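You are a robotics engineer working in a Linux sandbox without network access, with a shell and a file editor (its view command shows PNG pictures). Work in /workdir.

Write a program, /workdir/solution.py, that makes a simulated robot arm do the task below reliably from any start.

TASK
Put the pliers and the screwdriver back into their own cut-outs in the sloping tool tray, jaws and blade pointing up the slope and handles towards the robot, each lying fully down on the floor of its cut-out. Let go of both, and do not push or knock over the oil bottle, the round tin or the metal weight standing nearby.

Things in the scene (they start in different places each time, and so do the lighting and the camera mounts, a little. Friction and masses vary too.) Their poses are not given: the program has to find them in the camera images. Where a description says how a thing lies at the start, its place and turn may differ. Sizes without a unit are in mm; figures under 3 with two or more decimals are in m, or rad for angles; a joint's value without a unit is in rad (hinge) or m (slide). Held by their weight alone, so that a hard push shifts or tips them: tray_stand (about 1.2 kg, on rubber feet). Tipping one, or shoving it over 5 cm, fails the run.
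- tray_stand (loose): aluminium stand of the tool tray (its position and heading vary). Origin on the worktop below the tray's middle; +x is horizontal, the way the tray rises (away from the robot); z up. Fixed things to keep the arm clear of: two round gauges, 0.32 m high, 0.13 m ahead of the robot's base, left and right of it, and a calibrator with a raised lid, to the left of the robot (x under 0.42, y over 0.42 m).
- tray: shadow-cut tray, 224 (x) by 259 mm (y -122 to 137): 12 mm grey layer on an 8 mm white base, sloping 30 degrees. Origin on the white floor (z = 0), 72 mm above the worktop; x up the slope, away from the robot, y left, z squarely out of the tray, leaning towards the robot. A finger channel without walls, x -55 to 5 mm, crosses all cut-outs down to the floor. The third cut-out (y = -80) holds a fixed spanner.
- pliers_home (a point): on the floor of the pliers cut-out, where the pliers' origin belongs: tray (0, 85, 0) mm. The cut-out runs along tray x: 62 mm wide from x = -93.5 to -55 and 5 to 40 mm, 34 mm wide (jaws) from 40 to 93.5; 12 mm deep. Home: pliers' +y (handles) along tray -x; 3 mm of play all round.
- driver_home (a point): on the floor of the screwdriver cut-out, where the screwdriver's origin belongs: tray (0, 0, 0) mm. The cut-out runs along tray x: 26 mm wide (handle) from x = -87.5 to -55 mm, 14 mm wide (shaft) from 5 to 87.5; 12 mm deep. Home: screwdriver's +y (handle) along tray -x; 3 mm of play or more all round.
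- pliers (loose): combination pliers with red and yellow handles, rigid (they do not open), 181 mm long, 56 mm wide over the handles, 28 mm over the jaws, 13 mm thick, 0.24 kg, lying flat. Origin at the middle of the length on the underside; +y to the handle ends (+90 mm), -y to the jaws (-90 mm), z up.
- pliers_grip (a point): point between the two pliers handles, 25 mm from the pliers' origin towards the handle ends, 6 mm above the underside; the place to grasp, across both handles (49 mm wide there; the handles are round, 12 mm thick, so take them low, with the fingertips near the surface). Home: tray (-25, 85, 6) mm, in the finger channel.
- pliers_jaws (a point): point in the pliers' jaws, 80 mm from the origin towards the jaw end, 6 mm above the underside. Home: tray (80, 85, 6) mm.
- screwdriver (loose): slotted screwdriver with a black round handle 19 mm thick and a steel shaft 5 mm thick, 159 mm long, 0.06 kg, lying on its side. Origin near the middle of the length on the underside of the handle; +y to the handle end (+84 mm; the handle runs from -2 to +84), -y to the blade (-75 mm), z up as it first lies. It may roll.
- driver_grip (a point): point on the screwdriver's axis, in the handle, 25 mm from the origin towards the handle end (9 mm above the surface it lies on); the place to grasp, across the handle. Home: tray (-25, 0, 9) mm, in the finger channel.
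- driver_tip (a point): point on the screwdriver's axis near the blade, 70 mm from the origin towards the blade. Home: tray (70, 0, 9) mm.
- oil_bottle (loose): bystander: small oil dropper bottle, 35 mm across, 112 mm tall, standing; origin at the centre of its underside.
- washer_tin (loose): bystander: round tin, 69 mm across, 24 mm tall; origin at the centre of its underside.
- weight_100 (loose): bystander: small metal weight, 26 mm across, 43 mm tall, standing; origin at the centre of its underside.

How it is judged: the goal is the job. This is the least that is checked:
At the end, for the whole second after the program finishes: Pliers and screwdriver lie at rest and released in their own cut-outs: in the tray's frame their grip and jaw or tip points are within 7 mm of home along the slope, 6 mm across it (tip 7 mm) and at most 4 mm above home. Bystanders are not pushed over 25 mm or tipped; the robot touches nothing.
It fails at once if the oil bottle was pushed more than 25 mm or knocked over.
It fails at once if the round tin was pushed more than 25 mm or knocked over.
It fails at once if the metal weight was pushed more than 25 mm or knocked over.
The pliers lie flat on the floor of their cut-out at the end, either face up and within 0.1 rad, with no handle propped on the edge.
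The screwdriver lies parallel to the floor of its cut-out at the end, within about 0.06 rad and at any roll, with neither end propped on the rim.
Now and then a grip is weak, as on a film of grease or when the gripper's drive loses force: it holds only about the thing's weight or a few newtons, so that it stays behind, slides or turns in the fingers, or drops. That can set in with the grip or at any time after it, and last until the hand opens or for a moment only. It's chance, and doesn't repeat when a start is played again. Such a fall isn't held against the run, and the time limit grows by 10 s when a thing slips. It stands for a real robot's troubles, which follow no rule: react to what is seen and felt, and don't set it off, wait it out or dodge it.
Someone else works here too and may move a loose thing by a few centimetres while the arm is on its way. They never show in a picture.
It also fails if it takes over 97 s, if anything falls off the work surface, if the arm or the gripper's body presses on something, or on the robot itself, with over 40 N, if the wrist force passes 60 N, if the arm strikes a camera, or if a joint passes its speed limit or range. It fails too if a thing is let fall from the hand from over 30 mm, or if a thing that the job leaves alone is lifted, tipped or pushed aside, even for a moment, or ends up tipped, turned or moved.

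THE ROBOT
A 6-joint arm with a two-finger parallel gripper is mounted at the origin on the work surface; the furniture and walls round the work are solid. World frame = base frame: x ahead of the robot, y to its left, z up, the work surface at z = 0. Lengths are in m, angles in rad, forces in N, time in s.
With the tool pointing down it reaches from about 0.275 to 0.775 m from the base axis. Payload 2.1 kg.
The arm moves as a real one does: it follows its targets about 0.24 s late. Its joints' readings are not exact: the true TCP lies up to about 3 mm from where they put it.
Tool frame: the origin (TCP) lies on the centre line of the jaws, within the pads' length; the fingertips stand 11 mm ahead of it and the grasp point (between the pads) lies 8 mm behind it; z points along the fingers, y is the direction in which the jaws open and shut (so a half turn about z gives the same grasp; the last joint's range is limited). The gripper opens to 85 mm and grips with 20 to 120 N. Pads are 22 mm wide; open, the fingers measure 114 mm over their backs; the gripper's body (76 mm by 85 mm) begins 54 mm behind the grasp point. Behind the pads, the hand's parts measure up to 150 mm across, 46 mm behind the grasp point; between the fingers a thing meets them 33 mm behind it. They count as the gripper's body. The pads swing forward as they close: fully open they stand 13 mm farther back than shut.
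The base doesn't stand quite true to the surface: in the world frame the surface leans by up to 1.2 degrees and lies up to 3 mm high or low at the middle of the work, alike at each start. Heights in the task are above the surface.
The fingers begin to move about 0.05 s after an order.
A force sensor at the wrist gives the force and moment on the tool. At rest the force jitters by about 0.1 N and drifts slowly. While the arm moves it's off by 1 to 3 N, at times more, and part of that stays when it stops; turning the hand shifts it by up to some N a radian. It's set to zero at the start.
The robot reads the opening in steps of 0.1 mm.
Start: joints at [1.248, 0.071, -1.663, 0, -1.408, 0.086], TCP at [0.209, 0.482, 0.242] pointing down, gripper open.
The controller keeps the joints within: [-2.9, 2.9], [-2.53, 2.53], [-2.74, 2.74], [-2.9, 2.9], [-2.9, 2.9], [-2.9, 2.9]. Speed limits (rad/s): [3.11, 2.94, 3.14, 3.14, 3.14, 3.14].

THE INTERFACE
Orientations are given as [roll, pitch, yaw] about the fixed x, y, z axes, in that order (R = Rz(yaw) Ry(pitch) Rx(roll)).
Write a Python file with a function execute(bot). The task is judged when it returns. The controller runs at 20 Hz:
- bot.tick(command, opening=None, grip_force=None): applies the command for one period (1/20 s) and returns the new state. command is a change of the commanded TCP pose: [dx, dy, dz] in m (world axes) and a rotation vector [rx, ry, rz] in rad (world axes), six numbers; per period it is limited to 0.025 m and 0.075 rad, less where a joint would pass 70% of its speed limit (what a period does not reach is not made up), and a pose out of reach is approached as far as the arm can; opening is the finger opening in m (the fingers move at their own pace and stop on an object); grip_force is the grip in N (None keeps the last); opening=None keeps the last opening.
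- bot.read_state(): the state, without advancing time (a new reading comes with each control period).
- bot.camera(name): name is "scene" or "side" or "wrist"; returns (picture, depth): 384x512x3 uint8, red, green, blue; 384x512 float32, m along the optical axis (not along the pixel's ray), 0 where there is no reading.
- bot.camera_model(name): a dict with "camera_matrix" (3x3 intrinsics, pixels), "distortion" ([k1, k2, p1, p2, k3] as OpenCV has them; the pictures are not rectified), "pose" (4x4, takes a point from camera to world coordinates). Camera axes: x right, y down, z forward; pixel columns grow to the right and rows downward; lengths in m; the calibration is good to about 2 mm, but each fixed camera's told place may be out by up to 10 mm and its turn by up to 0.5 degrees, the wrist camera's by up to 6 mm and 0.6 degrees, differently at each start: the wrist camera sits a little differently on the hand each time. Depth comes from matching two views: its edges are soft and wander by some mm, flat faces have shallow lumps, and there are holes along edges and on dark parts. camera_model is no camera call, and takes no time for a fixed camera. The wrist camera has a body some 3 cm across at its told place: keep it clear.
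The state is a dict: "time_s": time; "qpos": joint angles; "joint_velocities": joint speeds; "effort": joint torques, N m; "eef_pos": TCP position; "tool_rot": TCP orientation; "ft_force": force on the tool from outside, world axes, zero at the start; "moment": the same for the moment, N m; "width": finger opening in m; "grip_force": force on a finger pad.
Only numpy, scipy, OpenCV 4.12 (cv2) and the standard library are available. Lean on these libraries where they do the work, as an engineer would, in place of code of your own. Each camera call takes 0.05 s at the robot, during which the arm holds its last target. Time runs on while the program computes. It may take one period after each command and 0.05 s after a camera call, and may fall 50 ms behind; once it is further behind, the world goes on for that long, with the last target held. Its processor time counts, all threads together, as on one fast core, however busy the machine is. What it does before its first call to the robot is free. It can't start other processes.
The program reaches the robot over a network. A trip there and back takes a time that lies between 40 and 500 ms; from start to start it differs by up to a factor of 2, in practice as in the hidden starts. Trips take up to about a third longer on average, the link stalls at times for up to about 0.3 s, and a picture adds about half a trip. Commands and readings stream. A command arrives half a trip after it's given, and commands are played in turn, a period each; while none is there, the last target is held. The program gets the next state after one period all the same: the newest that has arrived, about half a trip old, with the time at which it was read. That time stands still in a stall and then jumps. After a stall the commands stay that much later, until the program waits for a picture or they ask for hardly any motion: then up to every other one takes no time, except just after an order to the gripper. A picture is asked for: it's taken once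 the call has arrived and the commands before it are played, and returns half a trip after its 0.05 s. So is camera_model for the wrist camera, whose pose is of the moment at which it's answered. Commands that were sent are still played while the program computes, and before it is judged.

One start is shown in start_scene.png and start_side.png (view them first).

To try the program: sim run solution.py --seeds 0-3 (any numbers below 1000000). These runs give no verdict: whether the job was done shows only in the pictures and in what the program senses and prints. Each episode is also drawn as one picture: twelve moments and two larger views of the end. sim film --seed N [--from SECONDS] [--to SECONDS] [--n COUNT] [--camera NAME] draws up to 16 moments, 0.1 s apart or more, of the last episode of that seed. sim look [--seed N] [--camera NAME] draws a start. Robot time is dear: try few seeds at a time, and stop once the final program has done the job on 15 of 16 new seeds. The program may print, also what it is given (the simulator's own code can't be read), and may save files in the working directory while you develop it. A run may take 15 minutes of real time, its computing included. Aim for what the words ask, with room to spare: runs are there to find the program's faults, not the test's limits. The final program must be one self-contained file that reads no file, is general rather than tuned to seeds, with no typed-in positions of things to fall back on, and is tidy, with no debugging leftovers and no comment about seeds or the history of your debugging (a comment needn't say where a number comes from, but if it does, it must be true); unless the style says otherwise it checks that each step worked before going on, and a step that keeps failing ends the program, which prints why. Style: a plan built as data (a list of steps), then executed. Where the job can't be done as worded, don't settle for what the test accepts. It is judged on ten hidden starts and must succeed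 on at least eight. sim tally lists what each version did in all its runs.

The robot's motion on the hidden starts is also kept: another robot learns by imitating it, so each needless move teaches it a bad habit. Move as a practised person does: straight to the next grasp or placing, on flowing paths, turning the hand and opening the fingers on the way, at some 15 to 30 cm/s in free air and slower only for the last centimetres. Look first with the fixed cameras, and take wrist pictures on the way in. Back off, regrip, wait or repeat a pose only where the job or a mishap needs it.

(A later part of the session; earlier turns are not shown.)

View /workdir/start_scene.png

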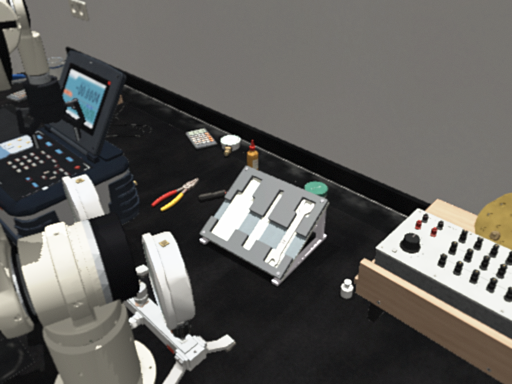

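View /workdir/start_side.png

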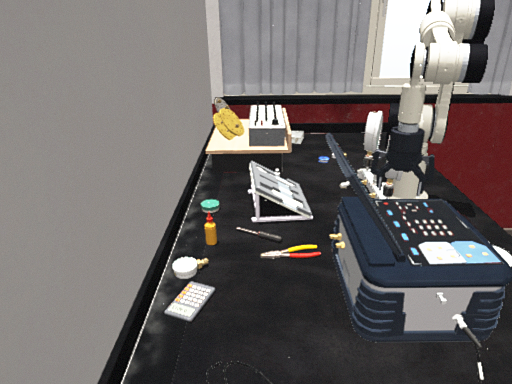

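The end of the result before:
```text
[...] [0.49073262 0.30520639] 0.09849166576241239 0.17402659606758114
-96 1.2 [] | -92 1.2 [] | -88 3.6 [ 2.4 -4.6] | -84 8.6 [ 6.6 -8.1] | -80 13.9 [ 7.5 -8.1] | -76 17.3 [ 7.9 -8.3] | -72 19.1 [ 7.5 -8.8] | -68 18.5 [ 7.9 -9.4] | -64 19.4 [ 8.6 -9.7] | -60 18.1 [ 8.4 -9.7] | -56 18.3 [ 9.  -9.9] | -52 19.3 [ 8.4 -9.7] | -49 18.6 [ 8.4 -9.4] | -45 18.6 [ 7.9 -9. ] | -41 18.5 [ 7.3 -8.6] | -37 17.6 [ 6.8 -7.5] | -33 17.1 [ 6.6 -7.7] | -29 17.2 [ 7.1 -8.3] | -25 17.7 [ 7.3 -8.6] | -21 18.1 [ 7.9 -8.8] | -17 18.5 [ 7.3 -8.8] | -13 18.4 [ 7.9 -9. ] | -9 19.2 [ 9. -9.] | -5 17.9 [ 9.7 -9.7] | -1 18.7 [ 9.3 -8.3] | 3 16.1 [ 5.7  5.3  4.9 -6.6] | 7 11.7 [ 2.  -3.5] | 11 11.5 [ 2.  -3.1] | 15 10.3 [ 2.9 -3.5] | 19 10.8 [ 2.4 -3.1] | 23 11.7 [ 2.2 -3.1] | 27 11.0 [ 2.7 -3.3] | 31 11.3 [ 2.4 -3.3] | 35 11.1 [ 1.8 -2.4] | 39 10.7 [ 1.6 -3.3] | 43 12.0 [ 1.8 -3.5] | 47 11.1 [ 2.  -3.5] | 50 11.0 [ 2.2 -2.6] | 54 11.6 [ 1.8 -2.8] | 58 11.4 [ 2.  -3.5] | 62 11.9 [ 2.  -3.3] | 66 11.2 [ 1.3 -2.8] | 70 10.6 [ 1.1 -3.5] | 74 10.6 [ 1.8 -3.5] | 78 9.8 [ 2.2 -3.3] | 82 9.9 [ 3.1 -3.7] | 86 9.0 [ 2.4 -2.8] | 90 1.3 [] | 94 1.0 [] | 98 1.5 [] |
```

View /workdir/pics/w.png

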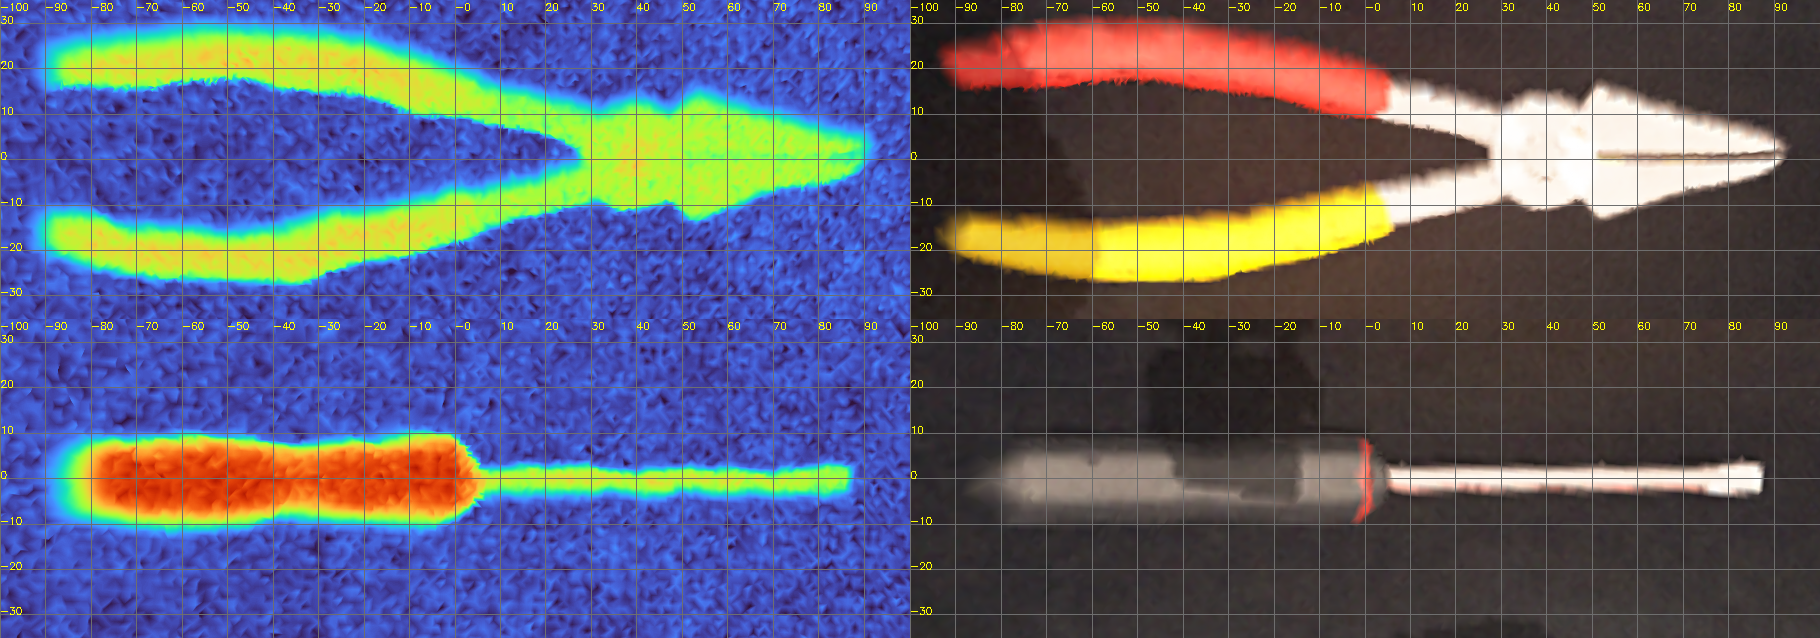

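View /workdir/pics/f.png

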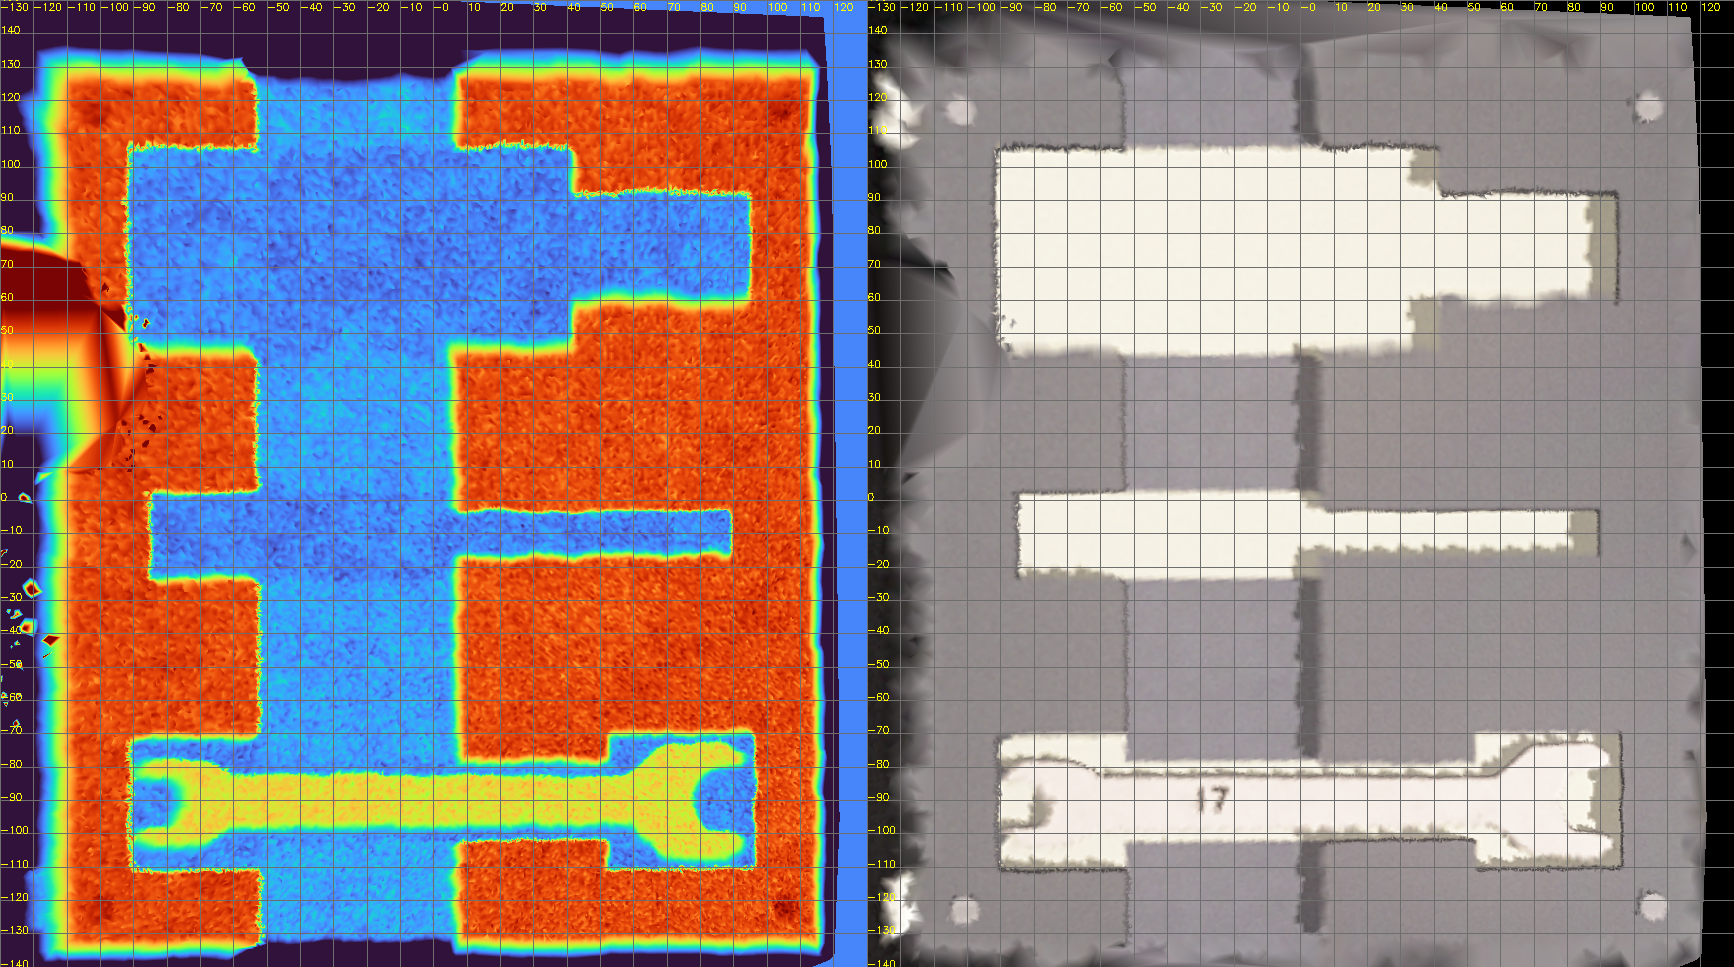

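```bash
cd /workdir; cat > p1.py <<'E'
"""Put the pliers and the screwdriver back into their cut-outs in the sloping tray.

The fixed cameras give a first idea of where things are.  The wrist camera, calibrated
against the finger pads, measures each tool from just above it, and later measures the
held tool and the tray in one picture, so that the errors of camera and arm cancel.
The job is a list of steps; a step that fails names the steps that put it right.

Frames (4x4 matrices, lengths in m unless marked mm):
  hand   origin at the TCP, x to the camera's side, y along the jaws' travel, z to the wrist
  tool   origin on the underside, x to the jaws or the blade, z up
  tray   as in the task, so that a tool at home is only shifted along y
"""
from collections import Counter, namedtuple
from dataclasses import dataclass

import cv2
import numpy as np
from numpy.linalg import inv, norm
from scipy.spatial.transform import Rotation

cv2.setNumThreads(1)

MM = 1e-3
DEG = np.pi / 180


# ------------------------------------------------------------------------------ geometry

def pose(x=0.0, y=0.0, z=0.0, yaw=0.0, pitch=0.0, roll=0.0):
    frame = np.eye(4)
    frame[:3, :3] = Rotation.from_euler("ZYX", [yaw, pitch, roll]).as_matrix()
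    frame[:3, 3] = x, y, z
    return frame


def apply(frame, points):
    return np.asarray(points) @ frame[:3, :3].T + frame[:3, 3]


def angles(frame):
    """Yaw, pitch and roll of a frame."""
    return Rotation.from_matrix(frame[:3, :3]).as_euler("ZYX")


def raised(frame, height):
    return pose(z=height) @ frame


def upright(origin, normal, heading):
    """The frame with the given z axis whose x axis lies nearest to `heading`."""
    left = np.cross(normal, heading)
    left /= norm(left)
    frame = np.eye(4)
    frame[:3] = np.column_stack([np.cross(left, normal), left, normal, origin])
    return frame


def fit_plane(points, normal, tolerance):
    """Centre and normal of the best filled plane that faces roughly along `normal`."""
    heights = points @ normal
    counts, edges = np.histogram(heights, np.arange(heights.min(), heights.max() + 6 * MM, 3 * MM))
    near = np.abs(heights - edges[counts.argmax()] - 1.5 * MM) < 2 * tolerance
    for _ in range(6):
        centre = points[near].mean(axis=0)
        axis = np.linalg.eigh(np.cov(points[near].T))[1][:, 0]
        normal = axis * np.sign(axis @ normal)
        near = np.abs((points - centre) @ normal) < tolerance
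    return centre, normal


def sample(image, columns, rows):
    """Bilinear samples of an image, zero outside it."""
    return cv2.remap(image, np.float32(columns), np.float32(rows), cv2.INTER_LINEAR)


# -------------------------------------------------------------------------------- shapes

class Shape:
    """A thing as a height field over its own xy plane.

    `draw(x, y)` gives, in mm, the height and the masks of the painted and the steel parts.
    `rim` is the height of the outline that hides what lies behind the thing.
    """

    CELL = 0.5 * MM
    BLURS = (4 * MM, 2 * MM, 0.9 * MM)
    SEARCH_CELL = 2.5 * MM
    SEARCH_YAWS = np.arange(-180, 180, 5) * DEG

    def __init__(self, draw, half_size, rim):
        self.half_size, self.rim = half_size, rim
        steps = round(half_size / self.CELL)
        axis = np.arange(-steps, steps + 1) * self.CELL / MM
        height, paint, steel = (np.float32(a) for a in draw(*np.meshgrid(axis, axis)))
        self.height = height * np.float32(MM)
        self.top = float(self.height.max())
        self.levels = []
        for blur in self.BLURS:
            soft = cv2.GaussianBlur(self.height, None, blur / self.CELL)
            slope_y, slope_x = np.gradient(soft, self.CELL)
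            self.levels.append(np.float32(np.dstack([soft, slope_x, slope_y])))
        self.distance = cv2.distanceTransform(np.uint8(height == 0), cv2.DIST_L2, 5) * self.CELL
        self.templates = self.make_templates(np.float32(height > 0), paint, steel)

    def make_templates(self, solid, paint, steel):
        """Weights on the cues (solid, painted, bright), for every yaw of the search."""
        def share(mask):
            return mask / max(mask.sum(), 1)

        ring = share((self.distance > 3 * MM) & (self.distance < 12 * MM))
        plain = share(solid - paint - steel)
        weights = np.float32(np.dstack([
            (share(paint) + share(steel) + plain) / (1 + steel.any()) - ring,
            0.5 * (share(paint) - plain),
            0.3 * (share(steel) - plain * steel.any())]))
        scale = self.CELL / self.SEARCH_CELL
        weights = cv2.GaussianBlur(weights, None, 0.5 / scale) / scale ** 2
        centre, half = len(weights) // 2, round(self.half_size / self.SEARCH_CELL)
        templates = []
        for yaw in self.SEARCH_YAWS:
            warp = cv2.getRotationMatrix2D((centre, centre), -yaw / DEG, scale)
            warp[:, 2] += half - centre
            templates.append(cv2.warpAffine(weights, warp, (2 * half + 1,) * 2))
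        return templates

    def read(self, field, xy):
        """Values of one of the shape's fields at the points `xy`, clamped to its border."""
        cells = np.clip((xy[..., :2] + self.half_size) / self.CELL, 0, len(field) - 1)
        if cells.ndim == 2:
            return sample(field, cells[None, :, 0], cells[None, :, 1])[0]
        return sample(field, cells[..., 0], cells[..., 1])


def draw_pliers(x, y):
    y = np.abs(y)
    spine = np.interp(x, [-85, -70, -50, -35, -20, 0, 30], [18.5, 20.7, 22, 21, 18.3, 13.4, 5])
    off_spine = np.hypot(y - spine, np.minimum(x + 85, 0))
    radius = np.interp(x, [-85, -70], [5.3, 6])
    handles = (off_spine < radius) & (x < 5)
    steel = (((off_spine < 4.2) & (x >= 5) & (x < 32)) | (np.hypot(x - 39, y) < 11.5)
             | (y < np.interp(x, [45, 52, 90.5], [8, 14, 3], left=0, right=0)))
    round_top = 6.2 + np.sqrt(np.maximum(radius ** 2 - off_spine ** 2, 0))
    return handles * round_top + steel * np.interp(x, [28, 34], [10, 11]), handles, steel


def draw_driver(x, y):
    radius = np.interp(x, [-84, -81, -72, -52, -36, -14, -3, 2, 2.1, 84.5],
                       [4, 7.5, 9.3, 9.5, 8, 9.2, 9.4, 6.5, 2.5, 2.5], left=0, right=0)
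    solid = np.abs(y) < radius
    height = solid * (9.3 + np.sqrt(np.maximum(radius ** 2 - y ** 2, 0)))
    return height, np.zeros_like(solid), solid & (x > 2)


def draw_tray(x, y):
    def box(x_from, x_to, y_middle, width):
        return (x >= x_from) & (x < x_to) & (np.abs(y - y_middle) < width / 2)

    cut = (box(-55, 5, 0, 300) | box(-93.5, 40, 85, 62) | box(40, 93.5, 85, 34)
           | box(-87.5, 5, 0, 26) | box(5, 87.5, 0, 14)
           | box(-93.5, -55, -80, 41) | box(5, 50, -80, 24) | box(50, 93.5, -80, 41))
    spanner = box(-78, 76, -80, 16) | box(-78, -62, -80, 26) | box(62, 76, -80, 35)
    height = 12 * (box(-112, 112, 7.5, 259) & ~cut) + 8 * spanner
    return height, np.zeros_like(cut), np.zeros_like(cut)


@dataclass(frozen=True)
class Tool:
    name: str
    shape: Shape
    home_y: float        # of its cut-out, in the tray
    grip_x: float        # where the pads take it, along its length
    axis_z: float        # height of the handle's axis
    width: float         # between the pads when held
    openings: tuple      # to go down with, the roomiest first
    rolls: tuple         # sideways leans of the hand that its handle allows
    force: float


TRAY = Shape(draw_tray, 150 * MM, rim=12 * MM)
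TRAY_SLOPE = 30 * DEG
TRAY_HEIGHT = 72 * MM
CHANNEL = (-55 * MM, 5 * MM)

PLIERS = Tool("pliers", Shape(draw_pliers, 105 * MM, rim=8 * MM), home_y=85 * MM,
              grip_x=-25 * MM, axis_z=6 * MM, width=53 * MM, openings=(72 * MM, 63 * MM),
              rolls=(0.0,), force=100.0)
DRIVER = Tool("screwdriver", Shape(draw_driver, 100 * MM, rim=10 * MM), home_y=0.0,
              grip_x=-25 * MM, axis_z=9.3 * MM, width=19 * MM, openings=(40 * MM, 29 * MM),
              rolls=(0.0, -10 * DEG, 10 * DEG, -18 * DEG, 18 * DEG), force=60.0)
TOOLS = (PLIERS, DRIVER)


# ------------------------------------------------------------------------------- the hand

PAD_HALF = 11 * MM


def tip_reach(width):
    """How far the fingertips stand ahead of the TCP; the pads swing on 57.5 mm links."""
    link, pivot = 57.5 * MM, 5.5 * MM
    return 11 * MM + np.sqrt(link ** 2 - (width / 2 - pivot) ** 2) - np.sqrt(link ** 2 - pivot ** 2)


def hand_pose(state):
    roll, pitch, yaw = state["tool_rot"]
    return pose(*state["eef_pos"], yaw, pitch, roll + np.pi)


# ------------------------------------------------------------------------------ perception

class Lens:
    """A camera's intrinsics and the ray through each of its pixels."""

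    def __init__(self, model, size=(384, 512)):
        self.matrix = np.asarray(model["camera_matrix"], float)
        self.distortion = np.asarray(model["distortion"], float)
        rows, columns = np.indices(size, dtype=np.float32)
        flat = cv2.undistortPoints(np.dstack([columns, rows]).reshape(-1, 1, 2),
                                   self.matrix, self.distortion).reshape(*size, 2)
        self.rays = np.dstack([flat, np.ones(size, np.float32)])

    def project(self, points):
        """Columns and rows of points given in the camera's frame."""
        flat = points[..., :2] / np.maximum(points[..., 2:], 0.01)
        k1, k2 = self.distortion[:2]
        r2 = np.minimum((flat ** 2).sum(axis=-1, keepdims=True), 4)
        pixels = flat * (1 + k1 * r2 + k2 * r2 ** 2) * self.matrix.diagonal()[:2] + self.matrix[:2, 2]
        return pixels[..., 0], pixels[..., 1]


class View:
    """One picture with its depth, as world points."""

    def __init__(self, picture, depth, lens, camera):
        self.picture, self.lens, self.camera = picture, lens, camera
        self.in_camera = lens.rays * depth[..., None]
        self.points = self.in_frame(np.eye(4))
        self.valid = depth > 0
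        spread = cv2.morphologyEx(depth, cv2.MORPH_GRADIENT, np.ones((3, 3), np.uint8))
        self.smooth = self.valid & (spread < 0.03 * depth)
        red, green, blue = cv2.split(np.float32(picture))
        self.bright = np.clip((np.maximum(red, green) - 60) / 60, 0, 1)
        self.paint = np.clip(4 * ((red - blue) / (red + 30) - 0.25), 0, 1)

    def in_frame(self, frame):
        return cv2.transform(self.in_camera, (inv(frame) @ self.camera)[:3])

    def blank_hand(self, hand, width):
        x, y, z = cv2.split(self.in_frame(hand))
        x, y = np.abs(x), np.abs(y)
        fingers = (x < 15 * MM) & (y > width / 2 - 2 * MM) & (y < width / 2 + 16 * MM) & (z > -14 * MM)
        body = (x < 45 * MM) & (y < 80 * MM) & (z > 20 * MM)
        self.valid &= cv2.dilate(np.uint8((fingers | body) & self.valid), np.ones((7, 7), np.uint8)) == 0
        self.smooth &= self.valid


def calibrate_wrist(picture, lens, mount, width):
    """Correct the camera's told place on the hand by the bright side strips of the pads."""
    tip, inner, outer = -tip_reach(width), width / 2 + 1.9 * MM, width / 2 + 6.6 * MM
    along, across = tip + np.linspace(2, 28, 14) * MM, np.linspace(inner + MM, outer - MM, 14)
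    edges = [((inner, z), (1, 0)) for z in along] + [((outer, z), (-1, 0)) for z in along]
    edges += [((y, tip), (0, 2)) for y in across]
    spots = np.array([(PAD_HALF, side * y, z) for (y, z), _ in edges for side in (1, -1)])
    inward = np.array([(0, side * y, z) for _, (y, z) in edges for side in (1, -1)])
    grey = np.float32(cv2.cvtColor(picture, cv2.COLOR_RGB2GRAY))
    shift = np.zeros(3)
    for step, count, gap in ((1.5 * MM, 5, 1.3 * MM), (0.5 * MM, 4, 0.7 * MM), (0.2 * MM, 3, 0.4 * MM)):
        soft = cv2.GaussianBlur(grey, None, 1.2 * gap / MM)
        shifts = shift + step * (np.indices((2 * count + 1,) * 3).reshape(3, -1).T - count)
        inside, outside = (sample(soft, *lens.project(apply(inv(mount), spots + d - shifts[:, None])))
                           for d in (gap * inward, -gap * inward))
        contrast = ((inside - outside) / (inside + outside + 20)).mean(axis=1)
        shift = shifts[contrast.argmax()]
    return pose(*shift) @ mount, contrast.max()


def find_table(view, guess):
    """The worktop's frame: that of the world, but for a small lean and height."""
    points = view.points[::4, ::4][view.smooth[::4, ::4]]
    points = points[(np.abs(apply(inv(guess), points)[:, 2]) < 25 * MM) & in_work_area(points)]
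    if len(points) < 300:
        return guess
    centre, normal = fit_plane(np.float64(points), guess[:3, 2], 3 * MM)
    return upright(normal * (centre @ normal), normal, [1, 0, 0])


def in_work_area(points):
    x, y = points[..., 0], points[..., 1]
    return (x > 0.24) & (x < 0.80) & (y > -0.22) & (y < 0.62) & ((x > 0.38) | (y < 0.35))


def search(shape, view, solid, base, reach, turn):
    """Best match of a shape lying on the xy plane of `base`, near its origin and heading."""
    cell = shape.SEARCH_CELL
    margin = round(reach / cell)
    half = margin + len(shape.templates[0]) // 2
    x, y = np.meshgrid(*[np.arange(-half, half + 1, dtype=np.float32) * np.float32(cell)] * 2)
    plane = cv2.transform(np.dstack([x, y, np.full_like(x, shape.rim)]), (inv(view.camera) @ base)[:3])
    solid = np.float32(solid * view.valid)
    cues = sample(cv2.merge([solid, solid * view.paint, solid * view.bright]), *view.lens.project(plane))
    matches = []
    for yaw, template in zip(shape.SEARCH_YAWS, shape.templates):
        if abs(yaw) <= turn + 1e-6:
            _, score, _, (column, row) = cv2.minMaxLoc(cv2.matchTemplate(cues, template, cv2.TM_CCORR))
            matches.append((score, (column - margin) * cell, (row - margin) * cell, yaw))
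    score, x, y, yaw = max(matches)
    return base @ pose(x, y, yaw=yaw), score


Fit = namedtuple("Fit", "frame agreement coverage")


def refine(shape, view, solid, frame, free_roll=True, most_points=5000):
    """Fit a shape's height field to the depth picture; pixels not `solid` are background.

    `agreement` is the share of the rays at the shape that end on its surface,
    `coverage` the share of the shape that is in sight.
    """
    local = view.in_frame(frame)
    eye = (inv(frame) @ view.camera)[:3, 3]
    outline = eye + (local - np.float32(eye)) * ((shape.rim - eye[2]) / (local[..., 2:] - eye[2] - 1e-6))
    chosen = view.valid & (shape.read(shape.distance, outline) < 12 * MM) & (local[..., 2] < eye[2])
    chosen &= (local[..., 2] < shape.top + 12 * MM) & (np.abs(outline[..., :2]).max(axis=2) < shape.half_size)
    index = np.flatnonzero(chosen)
    if len(index) < 200:
        return Fit(frame, 0.0, 0.0)
    index = np.random.default_rng(0).choice(index, min(len(index), most_points), replace=False)
    points, is_solid = np.float64(view.points.reshape(-1, 3)[index]), solid.ravel()[index]

    for level, blur in zip(shape.levels, shape.BLURS):
        free = [0, 1, 5] if level is shape.levels[0] else [0, 1, 2, 4, 5] + [3] * free_roll
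        for _ in range(5):
            local, eye = apply(inv(frame), points), apply(inv(frame), view.camera[:3, 3])
            rays = (local - eye) / (local[:, 2:] - eye[2])
            z = np.maximum(local[:, 2], 0) * is_solid
            hit, grazed = (eye + rays * (h - eye[2])[:, None] for h in (z, np.maximum(z, shape.rim)))
            at_hit, at_rim = shape.read(level, hit), shape.read(level, grazed)
            behind = ((at_rim[:, 0] > at_hit[:, 0]) | (z < 2 * MM))[:, None]
            model, spot = np.where(behind, at_rim, at_hit), np.where(behind, grazed, hit)
            slope = model[:, 1:]
            normals = np.column_stack([-slope, (z > 0) + behind[:, 0] * (slope * rays[:, :2]).sum(axis=1)])
            scale = np.sqrt(1 + (slope ** 2).sum(axis=1))
            errors = (z - model[:, 0]) / scale
            jacobian = np.hstack([normals, np.cross(spot, normals)])[:, free] / scale[:, None]
            weighted = jacobian / ((1 + (errors / (2.5 * blur)) ** 2) ** 2)[:, None]
            damping = np.diag(np.array([1, 1, 1, 0.002, 0.002, 0.002])[free])
            step = np.zeros(6)
            step[free] = np.linalg.solve(weighted.T @ jacobian + damping, weighted.T @ errors)
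            frame = frame @ pose(*step[:3], *step[:2:-1])

    on_shape = model[:, 0] > 0.7 * shape.rim
    if not on_shape.any():
        return Fit(frame, 0.0, 0.0)
    body = np.argwhere(shape.height[::6, ::6] > 0)[:, ::-1] * 6 * shape.CELL - shape.half_size
    body = np.column_stack([body, np.full(len(body), shape.rim)])
    columns, rows = view.lens.project(apply(inv(view.camera) @ frame, body))
    in_sight = sample(np.uint8(view.valid), columns[None], rows[None])
    return Fit(frame, np.mean(np.abs(errors[on_shape]) < 3 * MM), in_sight.mean())


def sketch_tray(view, table):
    """Rough frame of the tray: the largest bright patch with a slope of about 30 degrees."""
    local = view.in_frame(table)
    soft = cv2.blur(local, (7, 7))
    normals = np.cross(cv2.Sobel(soft, -1, 0, 1), cv2.Sobel(soft, -1, 1, 0))
    normals /= norm(normals, axis=2, keepdims=True) + 1e-12
    patch = (view.smooth & in_work_area(view.points) & (view.bright > 0.3)
             & (local[..., 2] > 15 * MM) & (local[..., 2] < 160 * MM))
    count, labels = cv2.connectedComponents(np.uint8(patch))
    sloping = patch & (np.abs(normals[..., 2] - np.cos(TRAY_SLOPE)) < 0.08)
    if sloping.sum() < 500:
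        return None
    sloping &= labels == np.bincount(labels[sloping], minlength=count).argmax()
    normal = np.median(normals[sloping], axis=0)
    centre, normal = fit_plane(np.float64(local[sloping]), normal / norm(normal), 4 * MM)
    frame = pose(*centre, yaw=np.arctan2(-normal[1], -normal[0]), pitch=-TRAY_SLOPE) @ pose(z=-TRAY.top)
    return table @ frame @ pose(x=(TRAY_HEIGHT - frame[2, 3]) / np.sin(TRAY_SLOPE))


def find_tray(view, guess):
    """Fit the tray, which may lie some centimetres from `guess`."""
    local = apply(inv(guess), view.points[::3, ::3][view.smooth[::3, ::3] & (view.bright[::3, ::3] > 0.3)])
    local = local[(np.abs(local) < (0.16, 0.19, 0.045)).all(axis=1)]
    if len(local) < 200:
        return Fit(guess, 0.0, 0.0)
    fits = []
    centre, normal = fit_plane(local, np.array([0.0, 0, 1]), 3 * MM)
    for drop in (TRAY.top, 0.0):        # the plane found is the top layer or else the floor
        base = guess @ upright(normal * (centre @ normal - drop), normal, [1, 0, 0])
        height = view.in_frame(base)[..., 2]
        frame, _ = search(TRAY, view, np.abs(height - TRAY.top) < 5 * MM, base, 70 * MM, 15 * DEG)
        fits.append(refine(TRAY, view, height > -4 * MM, frame))
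        if fits[-1].agreement > 0.8:
            break
    return max(fits, key=lambda fit: fit.agreement)


def sketch_tool(tool, view, table):
    """Rough frame of a tool on the worktop, from a fixed camera, and the match's score."""
    height = view.in_frame(table)[..., 2]
    solid = np.maximum(np.clip((height - 3 * MM) / (5 * MM), 0, 1), view.bright)
    solid *= (height < 30 * MM) & in_work_area(view.points)
    return search(tool.shape, view, solid, table @ pose(0.52, 0.28), 0.26, np.pi)
E
cat > t1.py <<'E'
from p1 import *
import pickle,time
def show(view,items):
    im=cv2.resize(view.picture[...,::-1],None,fx=2,fy=2,interpolation=cv2.INTER_CUBIC)
    for shape,T in items:
        for c in cv2.findContours(np.uint8(shape.height>0),cv2.RETR_LIST,cv2.CHAIN_APPROX_NONE)[0]:
            p=c[:,0]*shape.CELL-shape.half_size;u,v=view.lens.project(apply(inv(view.camera)@T,np.c_[p,np.full(len(p),shape.rim)]))
            cv2.polylines(im,[np.int32(np.c_[u*2+.5,v*2+.5]*16)],True,(0,255,0),1,cv2.LINE_AA,4)
    return im
def f(T): return np.round(np.r_[T[:3,3]*1e3,angles(T)/DEG],1)
np.set_printoptions(suppress=True,linewidth=200)
if __name__=='__main__':
  o=[]
  for k in range(8):
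    d=pickle.load(open(f'data/cap{k}.pkl','rb'))
    t=time.process_time()
    lens=Lens(d['wrist'][2]);m=inv(hand_pose(d['s']))@d['wrist'][2]['pose'];m2,c=calibrate_wrist(d['wrist'][0],lens,m,d['s']['width']);print(k,'cal',np.round((m2-m)[:3,3]*1e3,1),round(c,2),time.process_time()-t)
    for n in ['scene','side']:
        t=time.process_time()
        v=View(*d[n][:2],Lens(d[n][2]),d[n][2]['pose']);tab=find_table(v,np.eye(4));it=[]
        t1=time.process_time()
        g=sketch_tray(v,tab)
        if g is not None:
            r=find_tray(v,g);print('  ',n,'tray',f(g),f(r.frame),np.round(r[1:],2));it.append((TRAY,r.frame))
        t2=time.process_time()
        for tool in TOOLS:
            T,s=sketch_tool(tool,v,tab);print('  ',n,tool.name,f(T@pose(-.025)),round(s,2));it.append((tool.shape,T))
        print('   t',np.round([t1-t,t2-t1,time.process_time()-t2],2))
        im=show(v,it);o.append(im[240:620,260:720] if n=='scene' else im[280:660,330:790])
  cv2.imwrite('pics/w.png',np.vstack([np.hstack(o[i:i+4]) for i in range(0,16,4)]))
E
OMP_NUM_THREADS=1 python t1.py
```

View /workdir/pics/w.png

```text
0 cal [ 2.7  3.7 -4.9] 0.35 0.04605509399999996
   scene tray [563.3  15.8  78.8 -15.7 -29.2  -0.4] [546.4  21.4  79.9 -11.5 -29.    0.2] [0.74 0.96]
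   scene pliers [505.6 405.7   6.9  10.    0.9   0. ] 1.49
   scene screwdriver [571.  292.5   6.1 -30.    0.7  -0.6] 0.86
   t [0.02 0.15 1.03]
   side tray [569.4  77.7  57.6 -10.7 -29.   -0.5] [569.4  77.7  57.6 -10.7 -29.   -0.5] [0. 0.]
   side pliers [505.7 413.5 -14.3  15.    1.1   0.1] 1.35
   side screwdriver [448.   22.8 -11.9  80.    0.4   1. ] 0.77
   t [0.02 0.02 1.1 ]
1 cal [ 1.8 -2.3 -4.6] 0.32 0.04185484000000006
   scene tray [503.7  99.5  72.5   7.  -29.4  -0.2] [485.1 100.1  72.5  10.6 -29.3  -0.3] [0.73 0.96]
   scene pliers [525.1 399.7  -0.9  -5.    0.5  -0.3] 1.43
   scene screwdriver [404.4  47.9   1.6 100.    0.1   0.6] 0.73
   t [0.02 0.15 1.  ]
   side tray [486.7 162.3  70.9  11.9 -28.8  -0.5] [486.7 162.3  70.9  11.9 -28.8  -0.5] [0. 0.]
   side pliers [522.7 402.2  -4.7  -5.    1.   -0.8] 1.31
   side screwdriver [462.7 300.3  -2.4   5.    1.1  -0.6] 0.78
   t [0.02 0.01 1.04]
2 cal [ 3.8  2.2 -2.8] 0.36 0.04319566499999983
   scene tray [522.6  95.8  74.  -13.4 -29.5  -0.3] [507.8 105.1  74.3  -9.5 -29.5   0.3] [0.73 0.97]
   scene pliers [484.9 473.1   1.4 -25.    0.4  -0.4] 1.37
   scene screwdriver [413.2  92.9   3.1  80.    0.2   0.5] 0.8
   t [0.02 0.15 1.02]
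   side tray [551.1 149.2  57.9  -9.1 -29.7  -0.3] [525.2 105.8  59.4  -8.7 -29.6  -0.2] [0.64 0.88]
   side pliers [499.8 475.5 -15.  -25.    0.2  -0.4] 1.46
   side screwdriver [414.6  64.9 -12.9 -95.   -0.2  -0.3] 0.77
   t [0.02 0.12 1.04]
3 cal [-0.8  1.8 -5.5] 0.33 0.04325373100000007
   scene tray [501.3  81.8  63.4  -2.2 -29.6  -0.8] [485.7  81.9  63.3   2.9 -29.5  -1. ] [0.75 0.97]
   scene pliers [517.8 409.2 -12.6 -10.    0.3  -0.7] 1.43
   scene screwdriver [395.   49.9  -7.4  90.    0.7   0.4] 0.73
   t [0.02 0.15 1.05]
   side tray [482.8 125.4  78.1   0.8 -29.4  -1.3] [482.8 125.4  78.1   0.8 -29.4  -1.3] [0. 0.]
   side pliers [516.  404.1   0.2 -15.    0.3  -1.2] 1.34
   side screwdriver [480.2 299.8   2.7  -5.    0.5  -1.2] 0.78
   t [0.02 0.02 1.02]
4 cal [-1.5  1.8  1.1] 0.28 0.0424037110000004
   scene tray [604.8  54.9  74.5  -8.6 -29.2  -0.8] [606.6  70.4  74.3  -8.9 -29.   -0.9] [0.69 0.96]
   scene pliers [521.6 443.6  -0.1 -20.    0.6  -0.8] 1.39
   scene screwdriver [473.  364.4   1.4 -10.    0.7  -0.7] 0.91
   t [0.02 0.15 1.2 ]
   side tray [626.3  99.1  58.5 -11.8 -29.3  -0.5] [621.   67.4  59.9 -10.1 -28.2  -0.5] [0.7  0.88]
   side pliers [533.9 441.  -14.2 -20.    0.6  -0.6] 1.43
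   side screwdriver [487.8 359.3 -13.1 -10.    0.7  -0.5] 0.75
   t [0.02 0.16 1.28]
5 cal [-4.5  3.  -0.9] 0.28 0.05831519799999896
   scene tray [542.   66.4  67.3  -8.1 -29.3  -0.9] [528.4  68.1  68.8  -3.8 -29.   -0.6] [0.77 0.96]
   scene pliers [446.5 286.   -6.  -20.    0.5  -0.9] 1.2
   scene screwdriver [485.9 433.9  -8.3 -15.    0.6  -0.8] 0.92
   t [0.02 0.2  1.28]
   side tray [534.  100.1  68.9  -6.4 -29.3  -0.5] [534.  100.1  68.9  -6.4 -29.3  -0.5] [0. 0.]
   side pliers [449.9 280.6  -3.1 -25.    0.5  -0.6] 1.28
   side screwdriver [488.4 431.5  -4.5 -15.    0.6  -0.5] 0.85
   t [0.02 0.02 1.35]
6 cal [-0.5  3.5 -7.3] 0.34 0.0621155059999996
   scene tray [605.3  50.3  75.3  -7.5 -29.6  -0.6] [588.7  57.2  75.6  -2.  -29.   -0.3] [0.72 0.96]
   scene pliers [565.4 326.9   1.2 -10.    0.3  -0.6] 1.47
   scene screwdriver [514.9 422.    0.7  25.    0.6  -0.3] 0.9
   t [0.02 0.2  1.34]
   side tray [584.1  91.2  69.9  -4.3 -29.6  -0.7] [584.1  91.2  69.9  -4.3 -29.6  -0.7] [0. 0.]
   side pliers [560.1 322.2  -4.1  -5.    0.4  -0.6] 1.26
   side screwdriver [509.  423.9  -4.6  20.    0.6  -0.3] 0.82
   t [0.02 0.02 1.35]
7 cal [-0.5  0.  -5. ] 0.29 0.0623852119999988
   scene tray [510.9  57.1  71.2 -11.4 -29.2  -0.6] [498.9  64.7  71.8  -6.  -28.9  -0.7] [0.76 0.95]
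   scene pliers [532.6 420.   -3.1  -0.    0.9  -0.3] 1.52
   scene screwdriver [435.2 279.7  -0.8  -5.    0.9  -0.4] 0.89
   t [0.02 0.21 1.36]
   side tray [513.7 102.3  69.5  -6.7 -29.3  -0.7] [513.7 102.3  69.5  -6.7 -29.3  -0.7] [0. 0.]
   side pliers [537.5 422.5  -5.5  -0.    0.8  -0.5] 1.43
   side screwdriver [402.2  59.9  -0.7 -95.   -0.5  -0.7] 0.79
   t [0.02 0.02 1.35]
```

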